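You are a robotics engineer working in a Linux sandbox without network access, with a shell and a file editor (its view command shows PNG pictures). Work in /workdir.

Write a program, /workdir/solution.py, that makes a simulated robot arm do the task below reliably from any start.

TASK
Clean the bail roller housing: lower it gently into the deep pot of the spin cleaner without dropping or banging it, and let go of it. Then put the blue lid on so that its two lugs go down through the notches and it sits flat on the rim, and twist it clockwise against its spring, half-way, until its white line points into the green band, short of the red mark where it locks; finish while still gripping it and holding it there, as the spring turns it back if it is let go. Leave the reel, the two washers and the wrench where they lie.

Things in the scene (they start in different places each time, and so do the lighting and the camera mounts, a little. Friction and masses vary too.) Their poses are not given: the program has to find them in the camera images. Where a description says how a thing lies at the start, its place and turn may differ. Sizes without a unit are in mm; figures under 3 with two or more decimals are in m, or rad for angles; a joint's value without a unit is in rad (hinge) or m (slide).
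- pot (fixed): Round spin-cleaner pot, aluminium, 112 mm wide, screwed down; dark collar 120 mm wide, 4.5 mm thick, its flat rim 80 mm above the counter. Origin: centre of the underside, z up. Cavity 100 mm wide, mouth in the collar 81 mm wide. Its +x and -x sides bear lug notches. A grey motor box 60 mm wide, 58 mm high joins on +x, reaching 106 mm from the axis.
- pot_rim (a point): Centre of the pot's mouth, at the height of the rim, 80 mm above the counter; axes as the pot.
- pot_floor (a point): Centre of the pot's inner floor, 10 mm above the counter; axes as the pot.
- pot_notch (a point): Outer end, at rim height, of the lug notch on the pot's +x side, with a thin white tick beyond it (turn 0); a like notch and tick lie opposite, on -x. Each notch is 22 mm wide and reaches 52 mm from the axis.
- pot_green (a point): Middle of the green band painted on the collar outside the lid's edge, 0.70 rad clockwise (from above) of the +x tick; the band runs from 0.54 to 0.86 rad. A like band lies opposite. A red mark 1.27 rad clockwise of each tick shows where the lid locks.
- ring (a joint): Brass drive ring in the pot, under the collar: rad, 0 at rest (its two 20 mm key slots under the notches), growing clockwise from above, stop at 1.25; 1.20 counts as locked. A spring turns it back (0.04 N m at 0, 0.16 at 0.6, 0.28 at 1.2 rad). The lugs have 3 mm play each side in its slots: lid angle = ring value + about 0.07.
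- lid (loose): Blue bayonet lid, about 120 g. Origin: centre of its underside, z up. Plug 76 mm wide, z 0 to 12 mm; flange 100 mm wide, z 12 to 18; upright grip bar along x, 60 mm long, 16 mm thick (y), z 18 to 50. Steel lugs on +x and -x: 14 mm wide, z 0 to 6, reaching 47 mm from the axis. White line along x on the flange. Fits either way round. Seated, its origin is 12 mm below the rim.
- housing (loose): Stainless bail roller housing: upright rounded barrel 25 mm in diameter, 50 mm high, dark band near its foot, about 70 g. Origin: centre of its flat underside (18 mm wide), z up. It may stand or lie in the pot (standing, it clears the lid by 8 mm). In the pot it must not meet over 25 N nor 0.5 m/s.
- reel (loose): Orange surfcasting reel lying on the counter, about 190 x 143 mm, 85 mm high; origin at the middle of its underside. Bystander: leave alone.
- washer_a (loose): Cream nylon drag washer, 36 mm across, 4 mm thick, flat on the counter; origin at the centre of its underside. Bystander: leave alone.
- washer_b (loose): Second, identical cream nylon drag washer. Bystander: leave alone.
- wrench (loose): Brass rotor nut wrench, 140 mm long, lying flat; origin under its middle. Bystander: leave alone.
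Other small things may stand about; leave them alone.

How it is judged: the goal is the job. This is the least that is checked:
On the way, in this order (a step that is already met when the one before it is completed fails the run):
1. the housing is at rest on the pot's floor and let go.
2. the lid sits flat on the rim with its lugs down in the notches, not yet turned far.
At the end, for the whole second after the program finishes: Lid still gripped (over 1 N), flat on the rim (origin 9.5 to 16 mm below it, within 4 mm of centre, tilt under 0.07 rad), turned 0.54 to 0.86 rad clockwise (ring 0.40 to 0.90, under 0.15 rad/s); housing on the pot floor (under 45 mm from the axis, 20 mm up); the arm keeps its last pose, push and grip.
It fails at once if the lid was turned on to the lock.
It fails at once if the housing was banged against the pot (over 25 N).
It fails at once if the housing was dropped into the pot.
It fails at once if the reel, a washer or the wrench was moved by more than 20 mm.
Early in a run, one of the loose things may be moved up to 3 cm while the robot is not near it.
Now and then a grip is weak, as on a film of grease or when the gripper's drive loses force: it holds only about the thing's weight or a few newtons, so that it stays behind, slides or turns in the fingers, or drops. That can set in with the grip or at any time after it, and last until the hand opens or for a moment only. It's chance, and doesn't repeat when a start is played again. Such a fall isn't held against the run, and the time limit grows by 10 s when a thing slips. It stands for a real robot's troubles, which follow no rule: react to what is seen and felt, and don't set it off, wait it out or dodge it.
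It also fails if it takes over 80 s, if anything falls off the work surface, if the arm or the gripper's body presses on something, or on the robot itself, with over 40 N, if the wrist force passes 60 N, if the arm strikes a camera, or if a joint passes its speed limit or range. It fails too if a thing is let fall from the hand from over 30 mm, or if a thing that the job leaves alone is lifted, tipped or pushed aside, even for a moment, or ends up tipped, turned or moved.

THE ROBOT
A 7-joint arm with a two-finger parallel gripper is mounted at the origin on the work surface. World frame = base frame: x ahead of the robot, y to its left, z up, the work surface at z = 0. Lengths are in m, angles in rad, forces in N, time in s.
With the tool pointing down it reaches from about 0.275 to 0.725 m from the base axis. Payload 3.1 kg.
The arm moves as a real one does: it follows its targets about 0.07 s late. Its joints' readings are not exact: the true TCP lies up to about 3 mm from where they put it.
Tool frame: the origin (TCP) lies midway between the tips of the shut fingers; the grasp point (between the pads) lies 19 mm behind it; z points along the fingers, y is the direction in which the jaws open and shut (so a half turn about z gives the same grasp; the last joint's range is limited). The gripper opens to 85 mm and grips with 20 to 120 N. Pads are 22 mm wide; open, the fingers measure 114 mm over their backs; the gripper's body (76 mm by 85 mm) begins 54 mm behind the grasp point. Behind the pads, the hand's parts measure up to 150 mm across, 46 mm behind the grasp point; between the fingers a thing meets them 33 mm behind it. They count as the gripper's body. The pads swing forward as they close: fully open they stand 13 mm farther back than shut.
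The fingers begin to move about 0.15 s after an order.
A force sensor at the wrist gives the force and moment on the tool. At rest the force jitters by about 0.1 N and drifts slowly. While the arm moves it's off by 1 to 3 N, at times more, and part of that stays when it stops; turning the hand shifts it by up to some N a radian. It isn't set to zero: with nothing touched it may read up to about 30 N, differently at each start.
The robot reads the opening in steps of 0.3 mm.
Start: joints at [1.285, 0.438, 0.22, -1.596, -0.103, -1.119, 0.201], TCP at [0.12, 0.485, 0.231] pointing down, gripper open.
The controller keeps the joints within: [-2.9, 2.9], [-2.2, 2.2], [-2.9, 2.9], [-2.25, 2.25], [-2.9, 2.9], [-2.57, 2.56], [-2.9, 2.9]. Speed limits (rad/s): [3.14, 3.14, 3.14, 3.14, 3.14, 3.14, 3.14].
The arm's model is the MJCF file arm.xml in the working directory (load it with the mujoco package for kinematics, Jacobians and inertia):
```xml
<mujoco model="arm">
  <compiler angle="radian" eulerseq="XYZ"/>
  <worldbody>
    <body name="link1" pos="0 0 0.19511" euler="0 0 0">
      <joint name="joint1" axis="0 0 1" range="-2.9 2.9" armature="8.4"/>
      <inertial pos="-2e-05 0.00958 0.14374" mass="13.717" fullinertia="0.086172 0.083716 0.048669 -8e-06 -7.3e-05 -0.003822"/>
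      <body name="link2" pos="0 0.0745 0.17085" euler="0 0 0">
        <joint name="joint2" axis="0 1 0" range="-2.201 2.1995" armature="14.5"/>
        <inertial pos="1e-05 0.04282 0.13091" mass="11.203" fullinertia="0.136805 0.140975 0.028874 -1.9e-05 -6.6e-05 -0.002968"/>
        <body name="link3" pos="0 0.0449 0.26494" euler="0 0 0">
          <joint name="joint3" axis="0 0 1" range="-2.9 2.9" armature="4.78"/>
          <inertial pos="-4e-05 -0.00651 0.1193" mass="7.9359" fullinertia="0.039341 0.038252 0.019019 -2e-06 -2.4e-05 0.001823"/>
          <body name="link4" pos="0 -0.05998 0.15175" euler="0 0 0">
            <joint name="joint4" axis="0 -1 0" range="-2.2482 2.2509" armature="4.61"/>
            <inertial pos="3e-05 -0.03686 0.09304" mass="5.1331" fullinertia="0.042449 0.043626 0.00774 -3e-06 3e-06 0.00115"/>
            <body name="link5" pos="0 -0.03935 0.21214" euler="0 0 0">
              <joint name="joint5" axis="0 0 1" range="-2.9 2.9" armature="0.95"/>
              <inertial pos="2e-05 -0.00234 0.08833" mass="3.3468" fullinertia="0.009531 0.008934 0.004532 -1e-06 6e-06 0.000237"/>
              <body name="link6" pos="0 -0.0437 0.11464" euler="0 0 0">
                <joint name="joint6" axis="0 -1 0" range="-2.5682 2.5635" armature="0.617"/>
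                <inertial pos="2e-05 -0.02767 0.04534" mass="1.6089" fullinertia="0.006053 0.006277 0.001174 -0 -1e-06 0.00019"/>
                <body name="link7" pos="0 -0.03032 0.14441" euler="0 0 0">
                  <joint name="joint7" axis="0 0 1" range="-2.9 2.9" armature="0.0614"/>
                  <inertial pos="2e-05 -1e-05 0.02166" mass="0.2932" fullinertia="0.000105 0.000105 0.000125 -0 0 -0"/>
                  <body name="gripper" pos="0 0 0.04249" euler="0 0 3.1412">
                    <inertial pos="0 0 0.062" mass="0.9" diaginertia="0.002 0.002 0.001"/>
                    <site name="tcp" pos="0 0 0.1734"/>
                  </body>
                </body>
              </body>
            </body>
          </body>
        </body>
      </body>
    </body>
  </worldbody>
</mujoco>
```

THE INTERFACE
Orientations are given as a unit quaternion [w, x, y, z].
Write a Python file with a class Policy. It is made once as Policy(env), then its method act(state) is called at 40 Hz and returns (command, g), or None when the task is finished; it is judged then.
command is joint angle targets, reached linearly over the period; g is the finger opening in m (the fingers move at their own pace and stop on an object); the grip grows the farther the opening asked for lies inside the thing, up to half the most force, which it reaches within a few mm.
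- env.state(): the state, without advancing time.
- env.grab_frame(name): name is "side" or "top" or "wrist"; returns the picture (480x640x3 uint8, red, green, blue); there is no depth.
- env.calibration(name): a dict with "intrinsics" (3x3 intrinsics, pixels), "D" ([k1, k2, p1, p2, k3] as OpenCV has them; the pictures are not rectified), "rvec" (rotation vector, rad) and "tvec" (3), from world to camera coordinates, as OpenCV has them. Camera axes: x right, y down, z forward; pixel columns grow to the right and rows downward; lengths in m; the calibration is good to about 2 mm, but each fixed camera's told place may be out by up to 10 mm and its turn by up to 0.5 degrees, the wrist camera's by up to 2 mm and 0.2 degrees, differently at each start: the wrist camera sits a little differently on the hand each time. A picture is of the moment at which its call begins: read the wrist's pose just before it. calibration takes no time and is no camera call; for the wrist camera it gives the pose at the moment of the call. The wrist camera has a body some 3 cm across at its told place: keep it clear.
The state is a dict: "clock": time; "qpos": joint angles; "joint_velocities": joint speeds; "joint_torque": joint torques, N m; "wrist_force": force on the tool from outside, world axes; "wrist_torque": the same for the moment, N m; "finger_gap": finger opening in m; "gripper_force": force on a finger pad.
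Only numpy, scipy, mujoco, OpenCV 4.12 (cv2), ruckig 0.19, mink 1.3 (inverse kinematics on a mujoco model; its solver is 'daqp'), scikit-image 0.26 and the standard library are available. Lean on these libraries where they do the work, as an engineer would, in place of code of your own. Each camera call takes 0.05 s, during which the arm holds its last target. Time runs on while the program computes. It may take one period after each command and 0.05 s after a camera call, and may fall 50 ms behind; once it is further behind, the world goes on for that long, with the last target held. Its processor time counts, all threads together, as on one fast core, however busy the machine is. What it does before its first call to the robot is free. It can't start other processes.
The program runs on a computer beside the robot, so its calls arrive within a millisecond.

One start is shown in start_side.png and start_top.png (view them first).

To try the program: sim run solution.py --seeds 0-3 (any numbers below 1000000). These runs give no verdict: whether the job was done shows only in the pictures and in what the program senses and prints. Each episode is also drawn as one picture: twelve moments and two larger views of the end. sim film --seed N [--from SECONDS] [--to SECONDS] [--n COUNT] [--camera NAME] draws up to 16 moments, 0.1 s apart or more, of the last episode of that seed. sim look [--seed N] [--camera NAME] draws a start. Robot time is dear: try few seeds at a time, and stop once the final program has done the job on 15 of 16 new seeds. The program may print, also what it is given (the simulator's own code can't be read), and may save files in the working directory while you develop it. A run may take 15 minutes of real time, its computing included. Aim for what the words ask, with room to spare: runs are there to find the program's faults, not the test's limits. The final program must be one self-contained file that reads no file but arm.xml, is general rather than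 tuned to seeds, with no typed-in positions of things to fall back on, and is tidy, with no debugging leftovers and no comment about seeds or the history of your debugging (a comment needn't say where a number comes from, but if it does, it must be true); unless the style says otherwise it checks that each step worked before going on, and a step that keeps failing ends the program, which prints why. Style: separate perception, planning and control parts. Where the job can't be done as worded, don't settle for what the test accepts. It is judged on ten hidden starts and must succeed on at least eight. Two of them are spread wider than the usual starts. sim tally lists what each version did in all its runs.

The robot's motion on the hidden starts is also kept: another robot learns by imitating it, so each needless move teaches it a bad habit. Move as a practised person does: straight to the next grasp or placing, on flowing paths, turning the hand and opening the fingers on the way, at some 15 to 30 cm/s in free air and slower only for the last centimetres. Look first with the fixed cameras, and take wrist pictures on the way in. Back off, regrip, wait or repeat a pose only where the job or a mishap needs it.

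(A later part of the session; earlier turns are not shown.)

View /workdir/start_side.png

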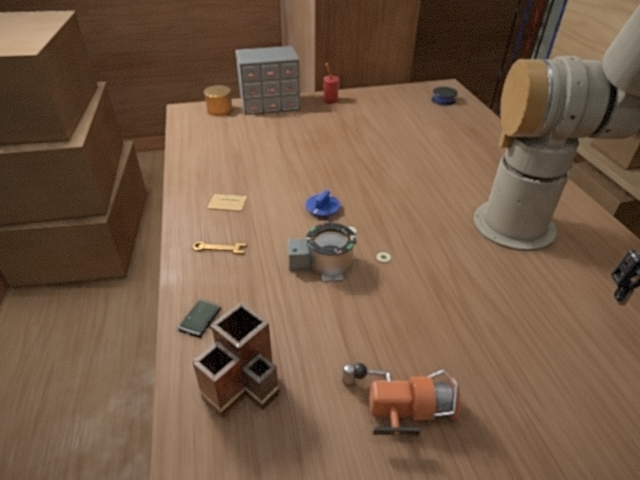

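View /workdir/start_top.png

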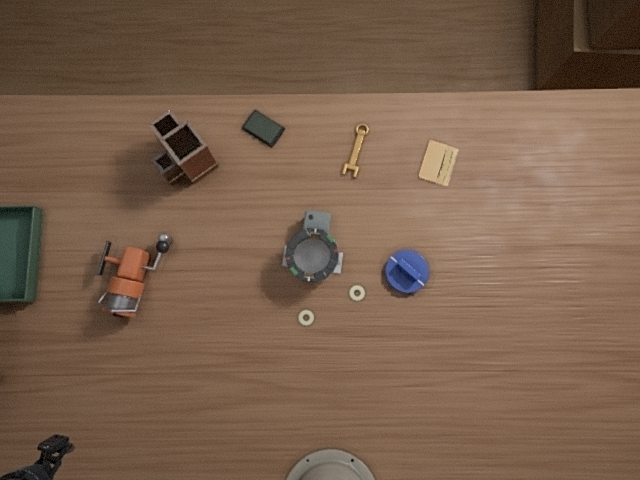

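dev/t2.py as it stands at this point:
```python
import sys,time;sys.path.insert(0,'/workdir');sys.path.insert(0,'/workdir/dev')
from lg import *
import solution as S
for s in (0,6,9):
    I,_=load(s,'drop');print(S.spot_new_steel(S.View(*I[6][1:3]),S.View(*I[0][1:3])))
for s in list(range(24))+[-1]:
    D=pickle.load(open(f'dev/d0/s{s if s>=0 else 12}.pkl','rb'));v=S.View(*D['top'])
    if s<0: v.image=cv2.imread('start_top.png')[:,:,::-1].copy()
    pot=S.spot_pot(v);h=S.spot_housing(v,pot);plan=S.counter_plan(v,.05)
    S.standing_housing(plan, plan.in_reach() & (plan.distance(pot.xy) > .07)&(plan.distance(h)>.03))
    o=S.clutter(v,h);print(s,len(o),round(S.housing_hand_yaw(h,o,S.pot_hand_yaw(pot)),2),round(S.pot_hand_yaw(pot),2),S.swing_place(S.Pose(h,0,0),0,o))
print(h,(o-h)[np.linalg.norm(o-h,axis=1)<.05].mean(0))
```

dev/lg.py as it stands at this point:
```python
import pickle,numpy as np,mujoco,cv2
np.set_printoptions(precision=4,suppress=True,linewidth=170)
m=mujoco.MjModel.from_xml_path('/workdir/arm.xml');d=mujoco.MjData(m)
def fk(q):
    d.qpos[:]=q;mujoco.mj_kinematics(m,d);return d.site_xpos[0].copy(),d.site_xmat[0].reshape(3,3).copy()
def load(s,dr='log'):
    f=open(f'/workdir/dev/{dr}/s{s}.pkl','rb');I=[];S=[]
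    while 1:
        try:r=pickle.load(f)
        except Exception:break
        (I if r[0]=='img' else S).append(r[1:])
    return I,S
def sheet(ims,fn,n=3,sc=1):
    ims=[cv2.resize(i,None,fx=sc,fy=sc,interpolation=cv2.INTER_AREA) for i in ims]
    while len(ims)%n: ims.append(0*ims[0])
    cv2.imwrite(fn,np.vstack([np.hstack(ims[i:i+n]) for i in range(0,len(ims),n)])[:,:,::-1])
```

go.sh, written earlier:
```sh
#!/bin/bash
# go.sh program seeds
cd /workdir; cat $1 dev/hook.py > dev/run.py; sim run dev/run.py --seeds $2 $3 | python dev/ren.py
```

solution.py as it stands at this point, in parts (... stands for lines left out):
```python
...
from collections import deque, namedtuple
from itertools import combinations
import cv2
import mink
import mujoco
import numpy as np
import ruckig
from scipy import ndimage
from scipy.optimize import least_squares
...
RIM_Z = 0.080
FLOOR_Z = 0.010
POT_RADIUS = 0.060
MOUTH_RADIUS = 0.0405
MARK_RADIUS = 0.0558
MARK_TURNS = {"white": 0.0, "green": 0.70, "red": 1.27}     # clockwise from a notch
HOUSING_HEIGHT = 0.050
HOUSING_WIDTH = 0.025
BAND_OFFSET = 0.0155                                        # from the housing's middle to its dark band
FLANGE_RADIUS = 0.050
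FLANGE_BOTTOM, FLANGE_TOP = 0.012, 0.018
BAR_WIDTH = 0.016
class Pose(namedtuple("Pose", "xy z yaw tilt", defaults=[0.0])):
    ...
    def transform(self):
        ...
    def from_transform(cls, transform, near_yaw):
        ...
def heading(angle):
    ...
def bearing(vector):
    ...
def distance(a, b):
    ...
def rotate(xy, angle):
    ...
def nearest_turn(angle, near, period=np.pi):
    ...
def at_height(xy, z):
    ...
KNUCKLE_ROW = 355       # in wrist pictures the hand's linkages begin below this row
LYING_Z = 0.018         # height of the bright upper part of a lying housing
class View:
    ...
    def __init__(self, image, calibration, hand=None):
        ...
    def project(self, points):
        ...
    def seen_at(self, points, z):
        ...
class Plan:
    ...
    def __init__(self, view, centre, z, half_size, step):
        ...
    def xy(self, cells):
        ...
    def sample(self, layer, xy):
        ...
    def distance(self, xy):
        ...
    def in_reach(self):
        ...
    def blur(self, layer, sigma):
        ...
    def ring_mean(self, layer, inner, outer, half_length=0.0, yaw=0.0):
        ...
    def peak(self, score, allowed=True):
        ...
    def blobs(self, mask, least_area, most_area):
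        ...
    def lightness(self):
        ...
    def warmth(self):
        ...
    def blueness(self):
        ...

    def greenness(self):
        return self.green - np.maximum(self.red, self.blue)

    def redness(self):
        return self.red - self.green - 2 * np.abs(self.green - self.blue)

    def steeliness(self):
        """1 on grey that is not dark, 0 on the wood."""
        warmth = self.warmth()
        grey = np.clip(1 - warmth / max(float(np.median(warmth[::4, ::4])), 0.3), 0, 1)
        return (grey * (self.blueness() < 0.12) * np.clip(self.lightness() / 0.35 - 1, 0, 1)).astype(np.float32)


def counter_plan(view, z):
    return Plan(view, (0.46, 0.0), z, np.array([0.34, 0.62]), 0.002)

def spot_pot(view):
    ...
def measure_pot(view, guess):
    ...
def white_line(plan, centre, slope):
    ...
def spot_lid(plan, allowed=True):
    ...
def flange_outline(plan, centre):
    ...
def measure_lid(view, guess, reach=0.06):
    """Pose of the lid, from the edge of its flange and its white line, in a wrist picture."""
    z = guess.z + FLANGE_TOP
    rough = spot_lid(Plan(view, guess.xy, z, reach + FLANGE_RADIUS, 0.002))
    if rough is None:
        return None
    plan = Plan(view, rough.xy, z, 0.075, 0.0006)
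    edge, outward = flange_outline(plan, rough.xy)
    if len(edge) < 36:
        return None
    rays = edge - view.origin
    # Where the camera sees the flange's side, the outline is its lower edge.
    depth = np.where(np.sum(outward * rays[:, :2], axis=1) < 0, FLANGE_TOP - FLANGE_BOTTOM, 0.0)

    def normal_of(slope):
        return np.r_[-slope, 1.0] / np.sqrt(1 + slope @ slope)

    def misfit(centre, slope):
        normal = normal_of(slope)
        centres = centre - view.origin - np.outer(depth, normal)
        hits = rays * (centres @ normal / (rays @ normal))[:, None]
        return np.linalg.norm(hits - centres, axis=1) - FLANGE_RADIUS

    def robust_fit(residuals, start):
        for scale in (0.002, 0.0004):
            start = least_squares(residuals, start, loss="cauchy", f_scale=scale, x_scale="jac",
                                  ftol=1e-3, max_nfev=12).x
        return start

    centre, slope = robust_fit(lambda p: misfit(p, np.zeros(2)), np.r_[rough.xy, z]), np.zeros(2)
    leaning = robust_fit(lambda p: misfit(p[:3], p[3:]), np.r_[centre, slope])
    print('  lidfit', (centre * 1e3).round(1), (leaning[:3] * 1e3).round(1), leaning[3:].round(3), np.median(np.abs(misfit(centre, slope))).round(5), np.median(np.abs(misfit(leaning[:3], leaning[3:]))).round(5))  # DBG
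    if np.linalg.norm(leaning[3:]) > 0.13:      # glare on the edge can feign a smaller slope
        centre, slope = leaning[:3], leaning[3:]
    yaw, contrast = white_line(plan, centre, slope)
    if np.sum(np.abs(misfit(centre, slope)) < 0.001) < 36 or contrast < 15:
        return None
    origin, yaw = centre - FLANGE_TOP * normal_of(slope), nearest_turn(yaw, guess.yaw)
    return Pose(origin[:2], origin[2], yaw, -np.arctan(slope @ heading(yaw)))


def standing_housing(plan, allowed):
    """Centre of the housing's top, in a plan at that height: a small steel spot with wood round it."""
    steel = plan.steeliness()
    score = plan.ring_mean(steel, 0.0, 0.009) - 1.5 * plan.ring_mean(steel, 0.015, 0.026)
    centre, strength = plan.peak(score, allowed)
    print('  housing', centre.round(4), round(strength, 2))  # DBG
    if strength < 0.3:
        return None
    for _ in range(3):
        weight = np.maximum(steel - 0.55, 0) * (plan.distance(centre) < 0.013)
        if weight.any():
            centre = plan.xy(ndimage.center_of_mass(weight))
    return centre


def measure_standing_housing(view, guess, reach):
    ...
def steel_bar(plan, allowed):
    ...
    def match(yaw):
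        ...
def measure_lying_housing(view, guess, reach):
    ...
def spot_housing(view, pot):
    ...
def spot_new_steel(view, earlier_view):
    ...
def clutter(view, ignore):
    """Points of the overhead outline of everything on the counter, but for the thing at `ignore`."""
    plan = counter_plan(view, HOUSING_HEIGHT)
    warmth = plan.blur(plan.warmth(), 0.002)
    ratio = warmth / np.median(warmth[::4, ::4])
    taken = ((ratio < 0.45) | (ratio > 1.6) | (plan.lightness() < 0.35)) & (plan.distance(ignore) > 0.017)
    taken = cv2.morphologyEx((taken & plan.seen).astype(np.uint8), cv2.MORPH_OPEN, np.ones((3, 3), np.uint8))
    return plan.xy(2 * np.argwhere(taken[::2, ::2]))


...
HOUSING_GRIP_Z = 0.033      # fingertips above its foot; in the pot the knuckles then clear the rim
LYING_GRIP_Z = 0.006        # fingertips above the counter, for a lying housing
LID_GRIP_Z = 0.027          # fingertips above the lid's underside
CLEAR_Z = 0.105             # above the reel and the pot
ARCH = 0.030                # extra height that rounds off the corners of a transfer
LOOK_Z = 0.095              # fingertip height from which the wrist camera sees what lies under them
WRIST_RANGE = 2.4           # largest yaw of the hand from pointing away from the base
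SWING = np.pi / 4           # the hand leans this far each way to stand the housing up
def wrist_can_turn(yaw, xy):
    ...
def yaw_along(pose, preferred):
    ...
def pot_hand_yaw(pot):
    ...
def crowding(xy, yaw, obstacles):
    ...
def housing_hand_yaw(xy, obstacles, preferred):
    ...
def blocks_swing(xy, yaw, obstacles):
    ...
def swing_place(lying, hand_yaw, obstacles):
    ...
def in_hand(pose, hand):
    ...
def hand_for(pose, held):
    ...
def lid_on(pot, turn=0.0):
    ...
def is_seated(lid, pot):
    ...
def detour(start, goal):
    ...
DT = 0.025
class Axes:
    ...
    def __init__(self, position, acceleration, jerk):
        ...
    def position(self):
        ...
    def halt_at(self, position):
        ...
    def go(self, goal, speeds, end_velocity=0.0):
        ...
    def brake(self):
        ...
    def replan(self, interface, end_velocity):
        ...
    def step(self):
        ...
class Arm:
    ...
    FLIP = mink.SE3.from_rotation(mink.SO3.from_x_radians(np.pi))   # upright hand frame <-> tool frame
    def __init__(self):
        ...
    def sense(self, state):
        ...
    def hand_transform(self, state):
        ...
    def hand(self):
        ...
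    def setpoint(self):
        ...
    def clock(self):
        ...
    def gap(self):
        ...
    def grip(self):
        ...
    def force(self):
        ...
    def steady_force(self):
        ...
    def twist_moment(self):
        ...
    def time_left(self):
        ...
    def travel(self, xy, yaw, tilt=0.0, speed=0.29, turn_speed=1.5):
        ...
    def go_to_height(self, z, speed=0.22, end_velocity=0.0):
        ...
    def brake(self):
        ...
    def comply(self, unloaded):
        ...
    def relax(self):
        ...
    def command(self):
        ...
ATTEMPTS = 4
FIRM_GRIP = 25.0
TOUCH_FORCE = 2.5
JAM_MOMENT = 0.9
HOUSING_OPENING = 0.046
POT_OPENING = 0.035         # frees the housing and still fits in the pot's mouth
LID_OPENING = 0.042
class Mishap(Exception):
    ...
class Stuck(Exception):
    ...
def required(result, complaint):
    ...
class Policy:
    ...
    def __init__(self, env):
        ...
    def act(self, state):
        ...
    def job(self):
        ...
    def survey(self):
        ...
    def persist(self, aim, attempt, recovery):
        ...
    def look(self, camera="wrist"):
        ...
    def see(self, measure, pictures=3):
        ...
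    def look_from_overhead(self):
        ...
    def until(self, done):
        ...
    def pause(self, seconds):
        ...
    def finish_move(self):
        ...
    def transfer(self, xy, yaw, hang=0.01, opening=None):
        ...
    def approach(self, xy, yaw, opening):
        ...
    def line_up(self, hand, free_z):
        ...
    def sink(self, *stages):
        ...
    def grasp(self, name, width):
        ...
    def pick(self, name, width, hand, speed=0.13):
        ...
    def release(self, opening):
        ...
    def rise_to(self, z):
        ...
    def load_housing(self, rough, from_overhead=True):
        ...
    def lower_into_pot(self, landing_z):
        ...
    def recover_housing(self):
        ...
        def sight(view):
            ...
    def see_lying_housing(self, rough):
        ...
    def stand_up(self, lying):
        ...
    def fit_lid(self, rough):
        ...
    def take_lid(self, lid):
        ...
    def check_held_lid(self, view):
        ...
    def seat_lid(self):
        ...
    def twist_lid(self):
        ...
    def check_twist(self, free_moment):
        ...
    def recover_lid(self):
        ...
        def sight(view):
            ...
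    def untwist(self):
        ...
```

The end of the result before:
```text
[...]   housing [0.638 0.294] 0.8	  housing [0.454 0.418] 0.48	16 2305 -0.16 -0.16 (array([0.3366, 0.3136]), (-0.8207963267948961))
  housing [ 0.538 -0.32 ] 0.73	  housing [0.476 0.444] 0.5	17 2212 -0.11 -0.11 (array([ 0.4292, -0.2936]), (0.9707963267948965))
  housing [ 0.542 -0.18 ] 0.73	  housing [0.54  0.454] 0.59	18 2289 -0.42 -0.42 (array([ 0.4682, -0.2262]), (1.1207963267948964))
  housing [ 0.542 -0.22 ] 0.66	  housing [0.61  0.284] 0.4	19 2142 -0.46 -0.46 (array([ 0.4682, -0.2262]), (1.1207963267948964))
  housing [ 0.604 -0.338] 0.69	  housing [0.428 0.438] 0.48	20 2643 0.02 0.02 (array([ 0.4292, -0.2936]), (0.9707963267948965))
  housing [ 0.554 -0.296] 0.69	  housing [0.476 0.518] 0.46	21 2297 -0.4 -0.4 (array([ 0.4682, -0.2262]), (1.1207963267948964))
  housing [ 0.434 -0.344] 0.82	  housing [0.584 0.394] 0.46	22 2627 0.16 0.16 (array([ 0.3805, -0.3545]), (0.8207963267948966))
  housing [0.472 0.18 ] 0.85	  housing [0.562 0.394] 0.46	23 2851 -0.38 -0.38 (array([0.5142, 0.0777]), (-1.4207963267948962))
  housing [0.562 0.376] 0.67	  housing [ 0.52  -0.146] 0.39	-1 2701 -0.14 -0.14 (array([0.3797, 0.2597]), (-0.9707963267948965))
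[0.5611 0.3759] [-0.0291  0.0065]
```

```bash
cd /workdir; python - <<'E'
s=open('solution.py').read()
s=s.replace('''        return (grey * (self.blueness() < 0.12) * np.clip(''','''        lid = cv2.dilate((self.blueness() > 0.12).astype(np.uint8), np.ones((5, 5), np.uint8))
        return (grey * (lid == 0) * np.clip(''')
s=s.replace('''    score = plan.ring_mean(steel, 0.0, 0.009) - 1.5 * plan.ring_mean(steel, 0.015, 0.026)
''','''    reel = ((plan.red > 1.65 * plan.green + 5) & (plan.lightness() > 0.5)).astype(np.float32)
    score = plan.ring_mean(steel, 0.0, 0.009) - 1.5 * plan.ring_mean(steel + reel, 0.015, 0.026)
''')
open('solution.py','w').write(s)
E
python dev/t2.py | tail -n +4 | paste - - - | awk -F'\t' '{print $1,$2}' | paste - - ; dev/go.sh solution.py 3,4,7,8 | sed 's/np.float64//g'
```

```text
  housing [0.56  0.368] 0.7   housing [0.532 0.446] 0.51	  housing [0.58  0.146] 0.75   housing [0.55  0.414] 0.45
  housing [0.516 0.27 ] 0.63   housing [0.572 0.38 ] 0.43	  housing [0.494 0.188] 0.71   housing [0.474 0.458] 0.4
  housing [ 0.626 -0.29 ] 0.73   housing [0.458 0.406] 0.72	  housing [ 0.412 -0.138] 0.75   housing [0.528 0.444] 0.5
  housing [ 0.504 -0.32 ] 0.7   housing [0.576 0.41 ] 0.4	  housing [0.458 0.15 ] 0.7   housing [0.472 0.452] 0.52
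  housing [ 0.454 -0.202] 0.79   housing [0.568 0.398] 0.46	  housing [ 0.358 -0.334] 0.72   housing [0.538 0.486] 0.5
  housing [ 0.634 -0.264] 0.78   housing [0.472 0.456] 0.48	  housing [ 0.476 -0.198] 0.7   housing [0.418 0.458] 0.42
  housing [0.558 0.12 ] 0.81   housing [0.584 0.418] 0.44	  housing [0.526 0.24 ] 0.75   housing [0.59  0.398] 0.46
  housing [ 0.472 -0.172] 0.75   housing [0.594 0.408] 0.45	  housing [ 0.432 -0.268] 0.57   housing [0.572 0.364] 0.37
  housing [0.638 0.294] 0.8   housing [0.454 0.418] 0.48	  housing [ 0.538 -0.32 ] 0.73   housing [0.476 0.444] 0.5
  housing [ 0.542 -0.18 ] 0.73   housing [0.54  0.454] 0.59	  housing [ 0.542 -0.22 ] 0.66   housing [0.512 0.452] 0.38
  housing [ 0.604 -0.338] 0.69   housing [0.428 0.438] 0.48	  housing [ 0.554 -0.296] 0.69   housing [0.476 0.518] 0.46
  housing [ 0.434 -0.344] 0.82   housing [0.584 0.392] 0.45	  housing [0.472 0.18 ] 0.85   housing [0.562 0.394] 0.46
  housing [0.562 0.376] 0.67   housing [0.412 0.476] 0.38	[0.5611 0.3759] [-0.0291  0.0065] 
seed 3: ran (17.95 s)
  peaks (forces smoothed over 0.04 s; joint_speed as a share of its limit): {'wrist_N': 7.27, 'joint_speed': 0.54}
  printed:
    look top 0.0 [0.1186 0.4845 0.2275]
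      housing [0.494 0.188] 0.71
    look wrist 1.98 [0.4788 0.1996 0.1397]
      housing [0.4946 0.1931] 0.89
    look wrist 5.0 [0.5692 0.032  0.1667]
      pot Pose(xy=array([0.57309772, 0.00979916]), z=(0.07956106196285997), yaw=(0.08047078096642957), tilt=0.0)
    touch 7.275 0.0421 [-0.3  0.2  4.6]
    housing down -0.0002
    look wrist 9.68 [ 0.5948 -0.3263  0.1441]
      lidfit [ 597.1 -343.    18.2] [ 597.2 -343.    19.1] [-0.007  0.021] 0.00016 0.0001
    look wrist 13.25 [ 0.5755 -0.012   0.1616]
      lidfit [575.6 -12.1 154.2] [575.5 -12.1 154.2] [0.018 0.001] 8e-05 7e-05
      held Pose(xy=array([-1.55260164e-04, -7.84174024e-05]), z=(-0.02542363251477725), yaw=(-0.002349042451035288), tilt=(0.00600280961425348))
    touch 15.125 0.0939 [-1.4  1.4 13.3]
    lid down 0.0009
    look wrist 15.12 [0.5733 0.0101 0.0939]
      lidfit [573.2   9.9  86.7] [573.2   9.9  86.9] [0.023 0.009] 0.00012 9e-05
      held Pose(xy=array([-7.26294855e-05, -1.32570873e-04]), z=(-0.02523518807962287), yaw=(-0.004605345555692253), tilt=(5.296766558364092e-06))
    look wrist 16.57 [0.5739 0.0103 0.0939]
      lidfit [573.6  10.2  86.6] [573.6  10.1  87. ] [0.035 0.   ] 0.00017 8e-05
      held Pose(xy=array([-0.00028801, -0.00027655]), z=(-0.025306071455750506), yaw=(0.0014377406443895069), tilt=(0.001247257436989152))
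    end 0.7 (array([0.00038507, 0.0002898 ]), (-0.012132629635820222)) [-0.1  0.9  7.3] 0.23
    Done: the housing is in the pot and the lid is held in the green band.
seed 4: ran (20.12 s)
  peaks (forces smoothed over 0.04 s; joint_speed as a share of its limit): {'wrist_N': 7.25, 'joint_speed': 0.4}
  printed:
    look top 0.0 [0.1186 0.4845 0.2275]
      housing [ 0.626 -0.29 ] 0.73
    look wrist 3.52 [ 0.6161 -0.2707  0.1366]
      housing [ 0.6298 -0.2786] 0.88
    look wrist 6.7 [ 0.6047 -0.1016  0.1669]
      pot Pose(xy=array([ 0.60485434, -0.09574114]), z=(0.07716938796131126), yaw=(0.42774793589599347), tilt=0.0)
    touch 9.2 0.042 [-0.5  0.6  6. ]
    housing down -0.0003
    look wrist 11.68 [0.5836 0.2678 0.1438]
      lidfit [583.3 285.4  16.1] [583.3 285.4  16.3] [0.    0.006] 5e-05 5e-05
    look wrist 15.38 [ 0.6025 -0.0826  0.1613]
      lidfit [602.4 -82.9 153.3] [602.4 -83.1 153.9] [0.031 0.036] 0.00019 0.00017
      held Pose(xy=array([-0.00033161, -0.00023258]), z=(-0.025924865044957585), yaw=(0.003591596796409302), tilt=(0.0030100941225985854))
    touch 17.3 0.0919 [0.4 0.8 5.9]
    lid down 0.0008
    look wrist 17.3 [ 0.6051 -0.0953  0.0919]
      lidfit [604.8 -95.6  84.4] [604.9 -95.6  84.7] [0.028 0.028] 0.00021 9e-05
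      held Pose(xy=array([-0.00038633, -0.00014708]), z=(-0.02558504102156184), yaw=(0.0033206479704310787), tilt=(9.39720296270747e-05))
    look wrist 18.75 [ 0.6054 -0.0952  0.0919]
      lidfit [605.  -95.3  84.4] [605.  -95.5  84.9] [0.036 0.012] 0.00021 0.00012
      held Pose(xy=array([-0.00041016, -0.00027683]), z=(-0.02558215930963774), yaw=(0.010687710659272653), tilt=(0.0007749181208875849))
    end 0.698 (array([-0.00016555,  0.000331  ]), (-0.012526741983999834)) [1.  3.6 7.3] 0.31
    Done: the housing is in the pot and the lid is held in the green band.
seed 7: ran (17.25 s)
  peaks (forces smoothed over 0.04 s; joint_speed as a share of its limit): {'wrist_N': 11.17, 'joint_speed': 0.4}
  printed:
    look top 0.0 [0.1186 0.4845 0.2275]
      housing [0.458 0.15 ] 0.7
    look wrist 1.93 [0.4385 0.1663 0.1408]
      housing [0.4586 0.1517] 0.9
    look wrist 4.83 [0.4913 0.0094 0.1656]
      pot Pose(xy=array([ 0.49546931, -0.00921216]), z=(0.07905861743843937), yaw=(-0.28175989154726344), tilt=0.0)
    touch 7.075 0.0424 [-0.7  1.1  6.5]
    housing down -0.0001
    look wrist 9.15 [ 0.5466 -0.149   0.144 ]
      lidfit [ 578.2 -159.3   18.2] [ 578.1 -159.2   18.5] [ 0.004 -0.011] 7e-05 4e-05
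    look wrist 12.53 [ 0.509  -0.0299  0.1602]
      lidfit [510.2 -29.8 152.4] [510.2 -29.9 152.7] [0.019 0.005] 0.00012 7e-05
      held Pose(xy=array([0.00095326, 0.00051027]), z=(-0.02576024195708726), yaw=(-0.005085890427763307), tilt=(0.006044109649260721))
    touch 14.425 0.094 [-0.3  1.6 11.6]
    lid down 0.0012
    look wrist 14.43 [ 0.4944 -0.0096  0.094 ]
      lidfit [495.6  -9.5  86.4] [495.7  -9.5  86.7] [0.021 0.005] 0.00014 0.00011
      held Pose(xy=array([0.0011317 , 0.00044402]), z=(-0.025566836667915385), yaw=(-0.002514629420371506), tilt=(0.00017568759102651706))
    look wrist 15.88 [ 0.4955 -0.0088  0.094 ]
      lidfit [496.4  -9.5  86.4] [496.3  -9.6  86.9] [ 0.027 -0.004] 0.00016 8e-05
      held Pose(xy=array([0.00100315, 0.00033638]), z=(-0.025650357234754048), yaw=(0.008384179227963529), tilt=(0.0015488313430052686))
    end 0.7 (array([ 4.35036915e-04, -8.71868182e-05]), (-0.011915288225724394)) [1.6 0.7 6.7] 0.23
    Done: the housing is in the pot and the lid is held in the green band.
seed 8: ran (19.17 s)
  peaks (forces smoothed over 0.04 s; joint_speed as a share of its limit): {'wrist_N': 13.37, 'joint_speed': 0.43}
  printed:
    look top 0.0 [0.1186 0.4845 0.2275]
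      housing [ 0.454 -0.202] 0.79
    look wrist 3.0 [ 0.4471 -0.1851  0.1392]
      housing [ 0.4685 -0.1934] 0.92
    look wrist 6.72 [0.4644 0.1534 0.166 ]
      pot Pose(xy=array([0.44654918, 0.16623257]), z=(0.07853858645720371), yaw=(0.28470374373042584), tilt=0.0)
    touch 9.15 0.0423 [-0.1  0.1  3. ]
    housing down -0.0001
    look wrist 11.22 [0.6609 0.1526 0.1425]
      lidfit [680.9 147.5  18.2] [681.  147.6  18.3] [-0.009 -0.012] 7e-05 6e-05
    look wrist 14.47 [0.4695 0.1589 0.1621]
      lidfit [468.6 159.  154.7] [468.6 159.  155.1] [0.041 0.022] 0.0002 0.00012
      held Pose(xy=array([-0.00117626,  0.0003443 ]), z=(-0.025316894555477504), yaw=(0.00462142788322728), tilt=(0.009489453069223787))
    touch 16.35 0.0938 [-2.4  0.6 10. ]
    lid down 0.002
    look wrist 16.35 [0.4479 0.1662 0.0938]
      lidfit [446.9 166.4  87.4] [447.4 167.   92.6] [ 0.046 -0.113] 0.00017 0.00015
      held Pose(xy=array([-0.00090021,  0.00040616]), z=(-0.02442682609942974), yaw=(0.007862245607846319), tilt=(0.000135679849367055))
    look wrist 17.8 [0.4483 0.1661 0.0938]
      lidfit [447.6 166.8  86.3] [447.6 166.7  86.8] [0.036 0.002] 0.0002 0.00012
      held Pose(xy=array([-0.00098265,  0.00033065]), z=(-0.02550466681375442), yaw=(-0.000274840264515408), tilt=(0.0014010001225498055))
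    end 0.705 (array([8.44691947e-05, 7.46044369e-05]), (-0.012118073320677089)) [ 2.2  3.8 14.5] 0.3
    Done: the housing is in the pot and the lid is held in the green band.
seed 3 drawn, picture: /workdir/pics/film_41_3.png
seed 4 drawn, picture: /workdir/pics/film_41_4.png
seed 7 drawn, picture: /workdir/pics/film_41_7.png
seed 8 drawn, picture: /workdir/pics/film_41_8.png
4 run
```

```bash
cd /workdir; cat > dev/t3.py <<'E'
import sys,time;sys.path.insert(0,'/workdir');sys.path.insert(0,'/workdir/dev')
from lg import *
import solution as S
o=[]
for s,c in ((4,(.458,.406)),(18,(.54,.454)),(7,(.472,.452)),(22,(.5,.45)),(6,(.52,.47))):
    D=pickle.load(open(f'dev/d0/s{s}.pkl','rb'));v=S.View(*D['top']);p=S.Plan(v,c,.05,.12,.002);w=p.warmth();r=w/np.median(w)
    print(np.median(p.red/p.green),np.percentile(p.red/p.green,95),np.percentile(r,[50,85,90,95]))
    o.append([cv2.resize(np.clip(x,0,255).astype(np.uint8),(360,360)) for x in (np.dstack([p.red,p.green,p.blue]),np.dstack([(r>1.5)*255,p.steeliness()*255,(p.lightness()<.5)*255]))])
sheet([a for a,b in o]+[b for a,b in o],'dev/a.png',5)
E
python dev/t3.py
```

View /workdir/dev/a.png

```text
1.2535211 1.6823529 [1.     1.416  1.7701 1.9206]
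1.2093023 1.6041666 [1.     1.4042 1.6709 1.873 ]
1.2962962 1.5773196 [1.     1.364  1.6159 1.8023]
1.2980769 1.5511811 [1.     1.2897 1.576  1.695 ]
1.2745098 1.56 [1.     1.3068 1.6314 1.7762]
/workdir/dev/t3.py:7: RuntimeWarning: divide by zero encountered in divide
  print(np.median(p.red/p.green),np.percentile(p.red/p.green,95),np.percentile(r,[50,85,90,95]))
```

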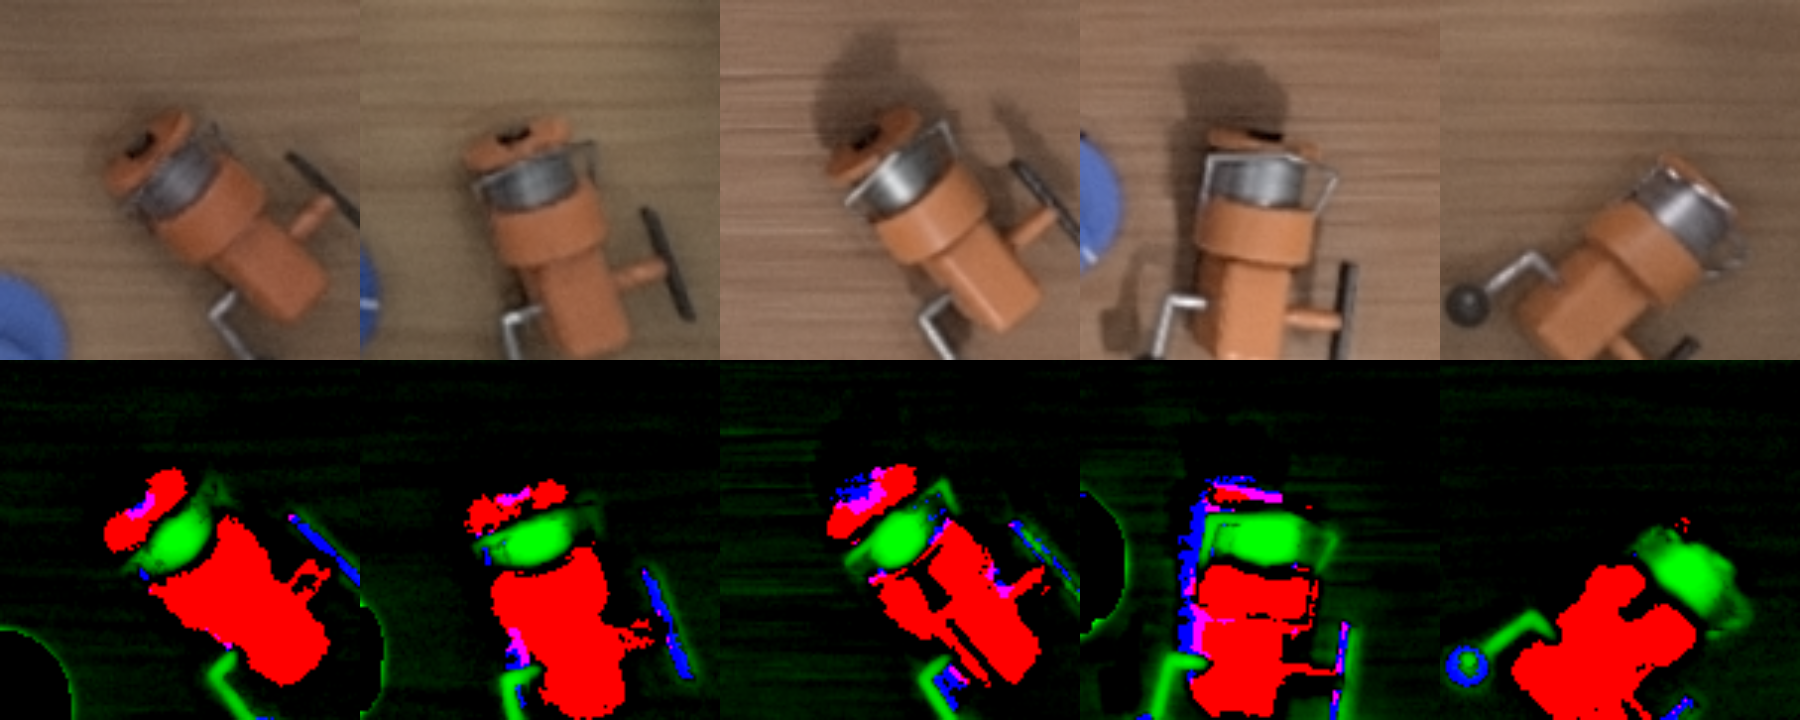

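```bash
cd /workdir; python - <<'E'
s=open('solution.py').read()
s=s.replace('''    reel = ((plan.red > 1.65 * plan.green + 5) & (plan.lightness() > 0.5)).astype(np.float32)
''','''    reel = plan.orange().astype(np.float32)
''')
s=s.replace('''    def steeliness(self):
        """1 on grey that is not dark, 0 on the wood."""
        warmth = self.warmth()
        grey = np.clip(1 - warmth / max(float(np.median(warmth[::4, ::4])), 0.3), 0, 1)
''','''    def greyness(self):
        """1 on grey things, 0 on the wood."""
        warmth = self.warmth()
        return np.clip(1 - warmth / max(float(np.median(warmth[::4, ::4])), 0.3), 0, 1)

    def orange(self):
        warmth = self.warmth()
        return (warmth > max(1.45 * np.median(warmth[::4, ::4]), 0.7)) & (self.lightness() > 0.6)

    def steeliness(self):
        """Greyness without what is dark or borders on blue."""
''').replace("return (grey * (lid == 0)","return (self.greyness() * (lid == 0)")
s=s.replace('''    warmth = plan.blur(plan.warmth(), 0.002)
    ratio = warmth / np.median(warmth[::4, ::4])
    taken = ((ratio < 0.45) | (ratio > 1.6) | (plan.lightness() < 0.35)) & (plan.distance(ignore) > 0.017)
''','''    taken = (plan.greyness() > 0.5) | plan.orange() | (plan.lightness() < 0.35)
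    taken &= plan.distance(ignore) > 0.017
''')
s=s.replace('''    if np.linalg.norm(leaning[3:]) > 0.13:      # glare on the edge can feign a smaller slope
''','''    # Glare on the edge can feign a slope, so one is believed only where a level flange fits badly.
    if np.linalg.norm(leaning[3:]) > 0.1 and np.median(np.abs(misfit(centre, slope))) > 0.00035:
''')
open('solution.py','w').write(s)
E
python dev/t2.py | tail -n +4 | paste - - - | awk -F'\t' '{print $1,$2}' | paste - - 
cat > dev/inj.py <<'E'

class _P(Policy):
    done=None
    def act(self,st):
        if self.done is None: self.done=set();self.until_t=-1;self.p0=None;self.weak=False
        r=super().act(st)
        if r is None: return r
        a=self.arm;q,g=r;sp=a.setpoint
        if not self.held_gap: self.p0=None
        else:
            if self.p0 is None: self.p0=sp
            k='H' if self.held_gap>.018 else 'L';dp=distance(sp.xy,self.pot.xy)
            c={'stay':sp.z>self.p0.z+.003,'mid':distance(sp.xy,self.p0.xy)>.02,'over':dp<.003 and sp.z<.125,
               'twist':dp<.01 and sp.z<.1 and sp.yaw<self.pot.yaw-.35}
            for w in SCEN:
                if w[0]==k and w not in self.done and c.get(w[1:]):
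                    self.done.add(w);self.until_t=a.clock+.3;self.g=a.gap+.007;print('INJECT',w,a.clock)
        if 'Loff' in SCEN and self.held_lid is not None and 'Loff' not in self.done:
            self.done.add('Loff');self.pot=self.pot._replace(xy=self.pot.xy+[.004,.003])
        if a.clock<self.until_t and g<.02: g=self.g
        return q,g
Policy=_P
E
cat > dev/inj.sh <<'E'
#!/bin/bash
cd /workdir; (cat solution.py; echo "SCEN='$1'.split(',')"; cat dev/inj.py) > dev/x.py; dev/go.sh dev/x.py $2 | sed 's/np.float64//g' | grep -vE 'lidfit|held Pose|drawn'
E
chmod +x dev/inj.sh; dev/inj.sh Hstay,Ltwist 10;  dev/inj.sh Hmid,Lstay 6,9
```

```text
  housing [0.56  0.368] 0.7   housing [0.534 0.442] 0.42	  housing [0.58  0.146] 0.75   housing [0.58  0.382] 0.41
  housing [0.516 0.27 ] 0.63   housing [0.572 0.38 ] 0.42	  housing [0.494 0.188] 0.71   housing [0.472 0.476] 0.4
  housing [ 0.626 -0.29 ] 0.73   housing [0.458 0.406] 0.58	  housing [ 0.412 -0.138] 0.75   housing [0.528 0.444] 0.5
  housing [ 0.504 -0.32 ] 0.7   housing [0.538 0.51 ] 0.34	  housing [0.458 0.15 ] 0.7   housing [0.472 0.454] 0.46
  housing [ 0.454 -0.202] 0.79   housing [0.486 0.482] 0.41	  housing [ 0.358 -0.334] 0.72   housing [0.536 0.486] 0.49
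  housing [ 0.634 -0.264] 0.78   housing [0.472 0.458] 0.48	  housing [ 0.476 -0.198] 0.7   housing [0.416 0.458] 0.4
  housing [0.558 0.12 ] 0.81   housing [0.494 0.476] 0.41	  housing [0.526 0.24 ] 0.75   housing [0.59  0.396] 0.42
  housing [ 0.472 -0.172] 0.75   housing [0.522 0.496] 0.38	  housing [ 0.432 -0.268] 0.57   housing [0.59  0.348] 0.32
  housing [0.638 0.294] 0.8   housing [0.46  0.398] 0.42	  housing [ 0.538 -0.32 ] 0.73   housing [0.474 0.444] 0.49
  housing [ 0.542 -0.18 ] 0.73   housing [0.54  0.454] 0.56	  housing [ 0.542 -0.22 ] 0.66   housing [0.512 0.452] 0.38
  housing [ 0.604 -0.338] 0.69   housing [0.426 0.436] 0.47	  housing [ 0.554 -0.296] 0.69   housing [0.476 0.518] 0.46
  housing [ 0.434 -0.344] 0.82   housing [0.496 0.466] 0.34	  housing [0.472 0.18 ] 0.85   housing [0.586 0.394] 0.42
  housing [0.562 0.376] 0.67   housing [0.412 0.476] 0.38	[0.5611 0.3759] [-0.0285  0.0038] 
seed 10: ran (25.92 s)
  peaks (forces smoothed over 0.04 s; joint_speed as a share of its limit): {'wrist_N': 10.57, 'joint_speed': 0.58}
  printed:
    look top 0.0 [0.1186 0.4845 0.2275]
      housing [ 0.634 -0.264] 0.78
    look wrist 3.48 [ 0.6242 -0.2473  0.1361]
      housing [ 0.6372 -0.267 ] 0.88
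    INJECT Hstay 5.0
    Mishap at 5.5 s: the load slipped out of the fingers.
    look wrist 6.5 [ 0.6331 -0.252   0.2015]
      bar [ 0.6233 -0.2736] 0.45
      housing [ 0.6323 -0.2656] 0.85
    look wrist 6.55 [ 0.6326 -0.2516  0.2007]
      housing [ 0.6321 -0.2657] 0.88
    look wrist 10.12 [ 0.6161 -0.0815  0.1662]
      pot Pose(xy=array([ 0.60839498, -0.06180948]), z=(0.07710870030327804), yaw=(-0.3530096319386069), tilt=0.0)
    touch 12.425 0.0422 [-0.2  0.2  5.9]
    housing down -0.0002
    look wrist 14.72 [0.4252 0.2042 0.1441]
    look wrist 18.38 [ 0.5951 -0.0404  0.1582]
    touch 20.2 0.0925 [-1.7  0.2  3.2]
    lid down 0.0017
    look wrist 20.2 [ 0.6076 -0.0628  0.0925]
    INJECT Ltwist 20.85
    Mishap at 21.0 s: the grip on the lid gave way.
    look wrist 22.48 [ 0.6072 -0.0629  0.0918]
    look wrist 24.55 [ 0.6091 -0.0625  0.0928]
    end 0.703 (array([ 0.00032288, -0.00020492]), (-0.010603948036779665)) [ 4.1  1.3 -0.5] -0.01
    Done: the housing is in the pot and the lid is held in the green band.
1 run
seed 6: ran (47.33 s)
  peaks (forces smoothed over 0.04 s; joint_speed as a share of its limit): {'wrist_N': 12.07, 'joint_speed': 0.5}
  printed:
    look top 0.0 [0.1186 0.4845 0.2275]
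      housing [ 0.504 -0.32 ] 0.7
    look wrist 3.42 [ 0.4957 -0.2999  0.1383]
      housing [ 0.5032 -0.3188] 0.88
    INJECT Hmid 5.7
    Mishap at 6.2 s: the load slipped out of the fingers.
    look wrist 7.2 [ 0.48   -0.0744  0.2015]
      bar [ 0.4496 -0.2335] 0.92
      lying [ 0.4489 -0.233 ] [0.0056 0.0132] 0.54 -0.014999999999999993
    look wrist 8.15 [ 0.4491 -0.213   0.1442]
      bar [ 0.4489 -0.233 ] 0.86
      lying [ 0.4483 -0.2321] [0.0048 0.0132] 0.54 -0.01299999999999999
    touch 13.675 0.0051 [-0.8  2.1 13.7]
    look wrist 14.7 [ 0.4678 -0.2264  0.07  ]
      bar [ 0.4702 -0.2242] 0.93
      lying [ 0.4691 -0.2248] [0.0052 0.0132] 0.52 0.01100000000000003
    touch 21.75 0.0269 [-0.2  0.2  2.8]
    look wrist 25.3 [ 0.4724 -0.2258  0.1454]
      housing [ 0.4661 -0.2298] 0.87
    look wrist 28.65 [0.466  0.0504 0.1673]
      pot Pose(xy=array([0.46715715, 0.06684506]), z=(0.08058627355446168), yaw=(-0.12814365712283893), tilt=0.0)
    touch 30.9 0.0423 [-0.2  0.1  3.4]
    housing down -0.0002
    look wrist 32.83 [0.655  0.1366 0.1422]
    INJECT Lstay 34.425
    Mishap at 35.0 s: the load slipped out of the fingers.
    look wrist 35.38 [0.6583 0.1292 0.1655]
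    look wrist 35.42 [0.6577 0.1298 0.164 ]
    look wrist 38.85 [0.4875 0.0783 0.1619]
    touch 40.95 0.1003 [-2.   1.  11.6]
    lid down 0.0004
    look wrist 40.95 [0.4686 0.0677 0.1003]
    look wrist 42.4 [0.4689 0.0671 0.1003]
    end 0.68 (array([-0.00010127, -0.00216266]), (-0.005069756752692167)) [-3.9 -5.6 12.5] 0.33
    Mishap at 42.4 s: the lid is not flat on the rim with its line in the green band.
    look wrist 43.6 [0.4669 0.0689 0.0998]
    look wrist 45.95 [0.4678 0.068  0.0974]
    end 0.693 (array([0.00049678, 0.0004013 ]), (-0.00949395906819693)) [-1.8 -3.3  8.5] 0.29
    Done: the housing is in the pot and the lid is held in the green band.
seed 9: ran (37.0 s)
  peaks (forces smoothed over 0.04 s; joint_speed as a share of its limit): {'wrist_N': 8.6, 'joint_speed': 0.59}
  printed:
    look top 0.0 [0.1186 0.4846 0.2275]
      housing [ 0.358 -0.334] 0.72
    look wrist 3.38 [ 0.3525 -0.3177  0.1414]
      housing [ 0.3354 -0.3226] 0.86
    INJECT Hmid 5.85
    Mishap at 6.4 s: the load slipped out of the fingers.
    look wrist 7.35 [ 0.4887 -0.1391  0.2012]
      bar [ 0.419  -0.2405] 0.87
      lying [ 0.419 -0.241] [0.0049 0.0126] 0.37 0.019000000000000038
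    look wrist 8.12 [ 0.4316 -0.2215  0.1539]
      bar [ 0.417 -0.243] 0.9
      lying [ 0.4181 -0.2424] [0.0052 0.0125] 0.36 0.017000000000000036
    touch 15.625 0.0232 [-0.8 -0.9  3. ]
    look wrist 18.1 [ 0.4174 -0.242   0.0961]
      housing [ 0.4181 -0.2424] 0.86
    look wrist 21.9 [0.6282 0.0299 0.165 ]
      pot Pose(xy=array([0.62875015, 0.03906832]), z=(0.07846649469154454), yaw=(0.2758142042283338), tilt=0.0)
    touch 24.3 0.0421 [-0.5  0.4  3.1]
    housing down -0.0001
    look wrist 26.2 [0.4742 0.1892 0.1442]
    INJECT Lstay 27.775
    Mishap at 28.3 s: the load slipped out of the fingers.
    look wrist 28.73 [0.4679 0.1923 0.161 ]
    look wrist 29.12 [0.4587 0.1954 0.1494]
    look wrist 32.3 [0.6119 0.0547 0.1581]
    touch 34.175 0.094 [-0.2  0.4  3. ]
    lid down 0.0016
    look wrist 34.17 [0.6282 0.0401 0.094 ]
    look wrist 35.62 [0.6283 0.0401 0.0931]
    end 0.7 (array([4.10500680e-04, 9.85817679e-05]), (-0.012805960862426968)) [-1.1  1.7  3.4] 0.25
    Done: the housing is in the pot and the lid is held in the green band.
2 run
```

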